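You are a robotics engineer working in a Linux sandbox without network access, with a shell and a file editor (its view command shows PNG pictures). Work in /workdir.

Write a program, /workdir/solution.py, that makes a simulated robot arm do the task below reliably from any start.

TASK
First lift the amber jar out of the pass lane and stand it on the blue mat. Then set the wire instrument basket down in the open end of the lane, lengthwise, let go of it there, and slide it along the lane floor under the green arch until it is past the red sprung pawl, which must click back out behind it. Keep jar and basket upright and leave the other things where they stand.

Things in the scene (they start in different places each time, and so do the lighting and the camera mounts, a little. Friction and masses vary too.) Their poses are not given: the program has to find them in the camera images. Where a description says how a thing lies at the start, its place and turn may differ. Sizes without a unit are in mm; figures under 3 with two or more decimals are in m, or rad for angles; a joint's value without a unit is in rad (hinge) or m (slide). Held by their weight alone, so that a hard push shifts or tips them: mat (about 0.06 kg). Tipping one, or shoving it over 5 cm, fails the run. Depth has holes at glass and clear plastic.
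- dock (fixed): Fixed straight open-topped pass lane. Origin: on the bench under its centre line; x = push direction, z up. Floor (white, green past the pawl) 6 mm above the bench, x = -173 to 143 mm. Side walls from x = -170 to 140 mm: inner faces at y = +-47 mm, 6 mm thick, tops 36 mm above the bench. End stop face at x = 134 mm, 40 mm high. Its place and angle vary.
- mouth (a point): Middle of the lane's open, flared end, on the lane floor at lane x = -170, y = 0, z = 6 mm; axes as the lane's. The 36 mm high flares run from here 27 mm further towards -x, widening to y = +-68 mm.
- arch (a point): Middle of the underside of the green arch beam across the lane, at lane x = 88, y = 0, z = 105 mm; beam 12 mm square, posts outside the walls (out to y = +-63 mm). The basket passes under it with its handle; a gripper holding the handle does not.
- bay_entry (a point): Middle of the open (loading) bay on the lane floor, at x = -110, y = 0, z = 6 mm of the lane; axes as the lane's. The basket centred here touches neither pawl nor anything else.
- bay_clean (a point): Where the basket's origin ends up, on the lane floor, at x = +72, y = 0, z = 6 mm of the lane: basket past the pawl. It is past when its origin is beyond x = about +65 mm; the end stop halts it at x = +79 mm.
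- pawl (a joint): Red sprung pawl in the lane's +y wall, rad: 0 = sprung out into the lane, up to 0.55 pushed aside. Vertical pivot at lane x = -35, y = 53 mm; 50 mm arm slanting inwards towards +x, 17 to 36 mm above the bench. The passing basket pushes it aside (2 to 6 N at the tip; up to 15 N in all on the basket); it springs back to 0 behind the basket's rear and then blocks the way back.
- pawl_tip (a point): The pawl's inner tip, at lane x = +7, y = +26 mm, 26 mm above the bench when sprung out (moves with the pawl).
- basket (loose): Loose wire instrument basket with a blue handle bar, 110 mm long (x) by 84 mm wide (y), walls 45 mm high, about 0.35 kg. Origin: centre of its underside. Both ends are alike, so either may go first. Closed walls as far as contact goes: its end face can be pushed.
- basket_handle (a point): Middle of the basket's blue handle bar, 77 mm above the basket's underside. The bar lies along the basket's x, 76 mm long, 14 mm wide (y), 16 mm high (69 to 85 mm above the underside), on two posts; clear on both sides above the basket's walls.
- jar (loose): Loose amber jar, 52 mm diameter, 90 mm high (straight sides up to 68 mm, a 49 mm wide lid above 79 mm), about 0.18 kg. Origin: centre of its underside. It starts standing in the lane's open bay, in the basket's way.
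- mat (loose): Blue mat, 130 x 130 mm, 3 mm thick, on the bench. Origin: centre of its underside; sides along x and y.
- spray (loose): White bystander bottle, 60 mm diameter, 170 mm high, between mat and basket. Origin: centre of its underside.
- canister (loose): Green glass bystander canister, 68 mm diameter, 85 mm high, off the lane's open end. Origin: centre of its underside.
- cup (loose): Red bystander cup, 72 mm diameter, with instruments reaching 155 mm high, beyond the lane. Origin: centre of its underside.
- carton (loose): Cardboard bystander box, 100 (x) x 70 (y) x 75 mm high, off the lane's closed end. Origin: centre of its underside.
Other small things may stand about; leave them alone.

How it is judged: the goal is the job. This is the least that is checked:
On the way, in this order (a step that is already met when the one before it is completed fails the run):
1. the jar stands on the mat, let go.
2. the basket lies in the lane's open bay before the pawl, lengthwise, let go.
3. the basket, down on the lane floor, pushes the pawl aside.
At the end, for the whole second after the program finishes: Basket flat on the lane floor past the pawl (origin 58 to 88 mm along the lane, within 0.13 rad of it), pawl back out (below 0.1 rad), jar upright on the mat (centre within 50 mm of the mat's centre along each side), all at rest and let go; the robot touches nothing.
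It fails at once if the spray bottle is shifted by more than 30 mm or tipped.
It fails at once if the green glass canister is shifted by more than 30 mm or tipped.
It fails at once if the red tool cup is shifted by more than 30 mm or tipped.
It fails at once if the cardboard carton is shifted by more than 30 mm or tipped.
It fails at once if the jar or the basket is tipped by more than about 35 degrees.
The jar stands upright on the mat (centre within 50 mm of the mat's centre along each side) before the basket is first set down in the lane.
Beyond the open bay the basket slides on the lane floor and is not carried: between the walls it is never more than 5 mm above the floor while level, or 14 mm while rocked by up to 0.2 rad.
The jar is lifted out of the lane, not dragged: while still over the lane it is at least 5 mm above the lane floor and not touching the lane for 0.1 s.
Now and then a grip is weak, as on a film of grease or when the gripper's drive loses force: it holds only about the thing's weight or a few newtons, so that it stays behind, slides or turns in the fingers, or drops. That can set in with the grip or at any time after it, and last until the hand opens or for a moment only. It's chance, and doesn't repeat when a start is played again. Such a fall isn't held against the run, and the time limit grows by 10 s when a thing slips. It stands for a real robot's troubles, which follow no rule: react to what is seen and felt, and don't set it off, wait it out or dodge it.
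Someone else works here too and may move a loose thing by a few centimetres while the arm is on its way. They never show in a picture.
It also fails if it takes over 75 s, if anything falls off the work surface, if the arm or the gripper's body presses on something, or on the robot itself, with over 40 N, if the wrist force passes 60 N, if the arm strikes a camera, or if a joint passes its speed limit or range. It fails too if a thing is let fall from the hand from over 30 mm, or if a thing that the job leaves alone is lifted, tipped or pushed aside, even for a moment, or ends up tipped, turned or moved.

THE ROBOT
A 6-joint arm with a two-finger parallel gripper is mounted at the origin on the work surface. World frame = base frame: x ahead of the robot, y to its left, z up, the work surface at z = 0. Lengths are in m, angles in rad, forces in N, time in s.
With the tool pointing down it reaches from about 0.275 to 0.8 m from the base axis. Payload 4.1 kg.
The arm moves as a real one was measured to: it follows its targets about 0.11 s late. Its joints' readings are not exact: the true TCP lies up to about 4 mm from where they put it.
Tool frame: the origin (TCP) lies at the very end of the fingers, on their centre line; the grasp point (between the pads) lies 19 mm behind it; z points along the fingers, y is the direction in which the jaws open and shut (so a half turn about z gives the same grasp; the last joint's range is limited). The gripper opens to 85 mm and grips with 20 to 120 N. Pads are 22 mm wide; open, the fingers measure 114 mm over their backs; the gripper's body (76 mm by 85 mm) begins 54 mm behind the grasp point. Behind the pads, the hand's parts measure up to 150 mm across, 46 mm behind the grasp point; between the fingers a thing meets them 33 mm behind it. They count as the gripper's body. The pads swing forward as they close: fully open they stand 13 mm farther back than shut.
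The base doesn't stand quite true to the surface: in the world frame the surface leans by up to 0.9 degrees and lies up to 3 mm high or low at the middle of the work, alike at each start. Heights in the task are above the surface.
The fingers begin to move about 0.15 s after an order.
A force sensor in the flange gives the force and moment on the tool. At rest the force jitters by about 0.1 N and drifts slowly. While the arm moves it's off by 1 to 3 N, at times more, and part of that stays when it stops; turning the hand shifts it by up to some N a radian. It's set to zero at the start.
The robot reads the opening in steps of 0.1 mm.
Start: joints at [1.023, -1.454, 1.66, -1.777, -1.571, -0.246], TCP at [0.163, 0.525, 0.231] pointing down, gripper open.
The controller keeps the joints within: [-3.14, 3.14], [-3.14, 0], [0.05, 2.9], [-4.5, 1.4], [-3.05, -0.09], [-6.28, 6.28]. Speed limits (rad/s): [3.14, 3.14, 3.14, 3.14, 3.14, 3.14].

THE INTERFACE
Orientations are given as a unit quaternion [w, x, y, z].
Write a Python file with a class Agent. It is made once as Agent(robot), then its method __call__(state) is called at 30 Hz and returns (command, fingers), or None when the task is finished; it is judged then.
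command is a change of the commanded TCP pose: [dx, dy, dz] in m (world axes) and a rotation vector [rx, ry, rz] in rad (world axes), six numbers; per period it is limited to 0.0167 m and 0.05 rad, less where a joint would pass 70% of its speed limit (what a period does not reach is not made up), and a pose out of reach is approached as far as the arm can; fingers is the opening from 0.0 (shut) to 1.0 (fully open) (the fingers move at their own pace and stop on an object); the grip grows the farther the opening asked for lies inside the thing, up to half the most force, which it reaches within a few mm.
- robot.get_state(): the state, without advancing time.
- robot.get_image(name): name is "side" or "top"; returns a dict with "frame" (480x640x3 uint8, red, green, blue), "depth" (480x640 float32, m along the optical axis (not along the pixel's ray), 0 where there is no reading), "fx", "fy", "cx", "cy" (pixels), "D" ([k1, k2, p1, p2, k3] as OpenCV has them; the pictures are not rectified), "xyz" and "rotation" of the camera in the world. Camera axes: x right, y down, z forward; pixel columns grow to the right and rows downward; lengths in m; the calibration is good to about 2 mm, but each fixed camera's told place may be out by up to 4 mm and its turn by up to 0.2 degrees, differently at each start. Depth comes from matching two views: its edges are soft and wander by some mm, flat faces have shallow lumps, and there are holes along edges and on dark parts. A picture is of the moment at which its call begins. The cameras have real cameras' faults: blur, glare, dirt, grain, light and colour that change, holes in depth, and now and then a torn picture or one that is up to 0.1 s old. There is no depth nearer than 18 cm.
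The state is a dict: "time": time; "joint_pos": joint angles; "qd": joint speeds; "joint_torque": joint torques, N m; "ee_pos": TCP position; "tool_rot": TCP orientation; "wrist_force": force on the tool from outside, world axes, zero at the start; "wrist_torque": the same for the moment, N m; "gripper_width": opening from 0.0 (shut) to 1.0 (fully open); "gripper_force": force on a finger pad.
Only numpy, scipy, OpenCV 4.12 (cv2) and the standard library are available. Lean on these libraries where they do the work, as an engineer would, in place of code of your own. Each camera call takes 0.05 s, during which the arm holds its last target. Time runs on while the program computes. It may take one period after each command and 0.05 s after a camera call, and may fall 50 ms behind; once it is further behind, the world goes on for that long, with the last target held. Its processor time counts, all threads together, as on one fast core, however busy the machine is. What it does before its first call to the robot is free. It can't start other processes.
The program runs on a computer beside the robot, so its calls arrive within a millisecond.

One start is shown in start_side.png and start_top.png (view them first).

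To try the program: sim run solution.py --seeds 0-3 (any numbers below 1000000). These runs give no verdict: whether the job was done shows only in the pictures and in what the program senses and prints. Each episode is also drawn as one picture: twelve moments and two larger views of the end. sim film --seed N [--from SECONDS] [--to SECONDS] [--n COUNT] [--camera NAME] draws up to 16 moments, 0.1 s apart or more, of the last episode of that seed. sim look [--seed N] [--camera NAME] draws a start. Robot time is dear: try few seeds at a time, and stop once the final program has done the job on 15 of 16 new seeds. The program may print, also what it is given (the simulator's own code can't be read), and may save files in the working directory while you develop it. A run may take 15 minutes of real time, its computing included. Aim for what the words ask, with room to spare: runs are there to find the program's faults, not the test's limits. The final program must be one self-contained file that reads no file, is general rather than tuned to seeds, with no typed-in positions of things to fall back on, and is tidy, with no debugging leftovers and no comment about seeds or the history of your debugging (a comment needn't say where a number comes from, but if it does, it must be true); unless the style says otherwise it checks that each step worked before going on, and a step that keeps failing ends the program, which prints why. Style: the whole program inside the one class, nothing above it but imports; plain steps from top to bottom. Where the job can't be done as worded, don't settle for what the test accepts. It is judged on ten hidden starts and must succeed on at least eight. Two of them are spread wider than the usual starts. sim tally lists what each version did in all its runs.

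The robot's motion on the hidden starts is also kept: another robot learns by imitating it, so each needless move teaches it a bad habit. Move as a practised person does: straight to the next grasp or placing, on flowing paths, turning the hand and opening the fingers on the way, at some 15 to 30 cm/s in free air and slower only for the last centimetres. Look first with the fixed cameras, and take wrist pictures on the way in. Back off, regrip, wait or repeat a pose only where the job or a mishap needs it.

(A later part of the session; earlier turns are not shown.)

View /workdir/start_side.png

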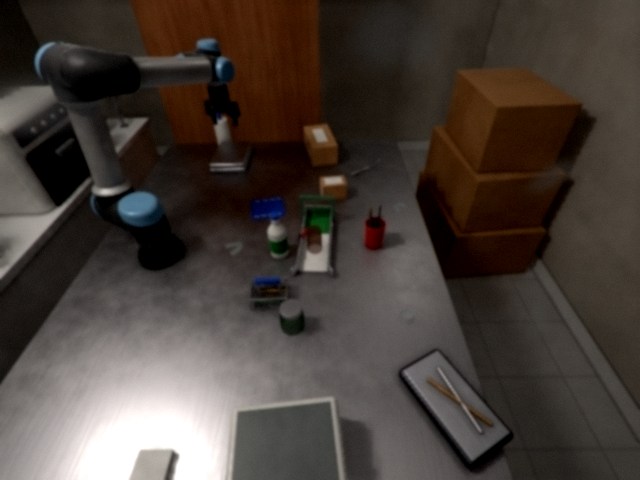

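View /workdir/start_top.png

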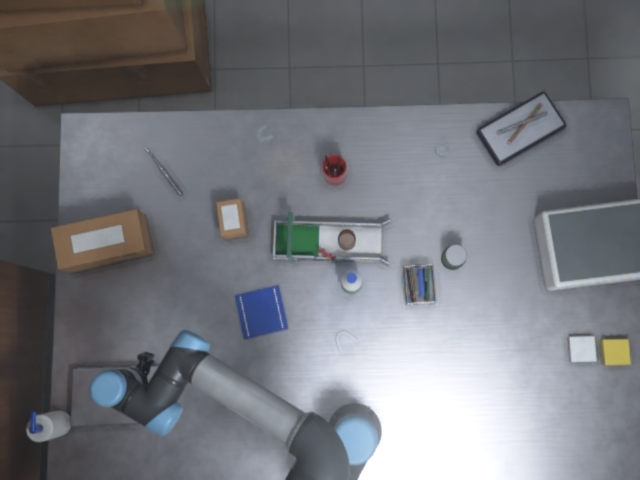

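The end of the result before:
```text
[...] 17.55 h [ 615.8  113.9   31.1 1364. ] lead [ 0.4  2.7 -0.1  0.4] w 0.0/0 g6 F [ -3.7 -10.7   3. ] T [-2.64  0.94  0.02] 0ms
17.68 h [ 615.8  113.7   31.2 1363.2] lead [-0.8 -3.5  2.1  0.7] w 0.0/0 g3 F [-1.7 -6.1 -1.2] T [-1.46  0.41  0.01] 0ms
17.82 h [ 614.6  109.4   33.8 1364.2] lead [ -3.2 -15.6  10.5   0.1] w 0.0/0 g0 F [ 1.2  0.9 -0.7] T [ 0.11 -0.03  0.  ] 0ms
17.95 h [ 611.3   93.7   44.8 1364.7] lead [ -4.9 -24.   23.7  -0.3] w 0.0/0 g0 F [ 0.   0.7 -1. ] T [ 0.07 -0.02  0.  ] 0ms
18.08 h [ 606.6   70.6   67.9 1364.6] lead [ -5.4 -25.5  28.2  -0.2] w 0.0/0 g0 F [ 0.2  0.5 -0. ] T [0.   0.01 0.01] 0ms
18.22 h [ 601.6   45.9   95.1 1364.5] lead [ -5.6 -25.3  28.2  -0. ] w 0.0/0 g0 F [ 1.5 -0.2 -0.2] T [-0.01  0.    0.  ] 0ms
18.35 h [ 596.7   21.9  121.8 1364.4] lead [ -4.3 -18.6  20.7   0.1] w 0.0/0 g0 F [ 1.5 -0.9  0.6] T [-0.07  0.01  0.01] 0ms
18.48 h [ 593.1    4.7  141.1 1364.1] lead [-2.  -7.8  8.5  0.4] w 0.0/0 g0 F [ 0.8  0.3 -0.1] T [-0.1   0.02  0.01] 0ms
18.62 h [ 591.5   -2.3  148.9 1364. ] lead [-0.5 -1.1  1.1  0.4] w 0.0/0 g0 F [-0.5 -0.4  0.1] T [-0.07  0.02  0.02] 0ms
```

View /workdir/pics/film_22_2.png

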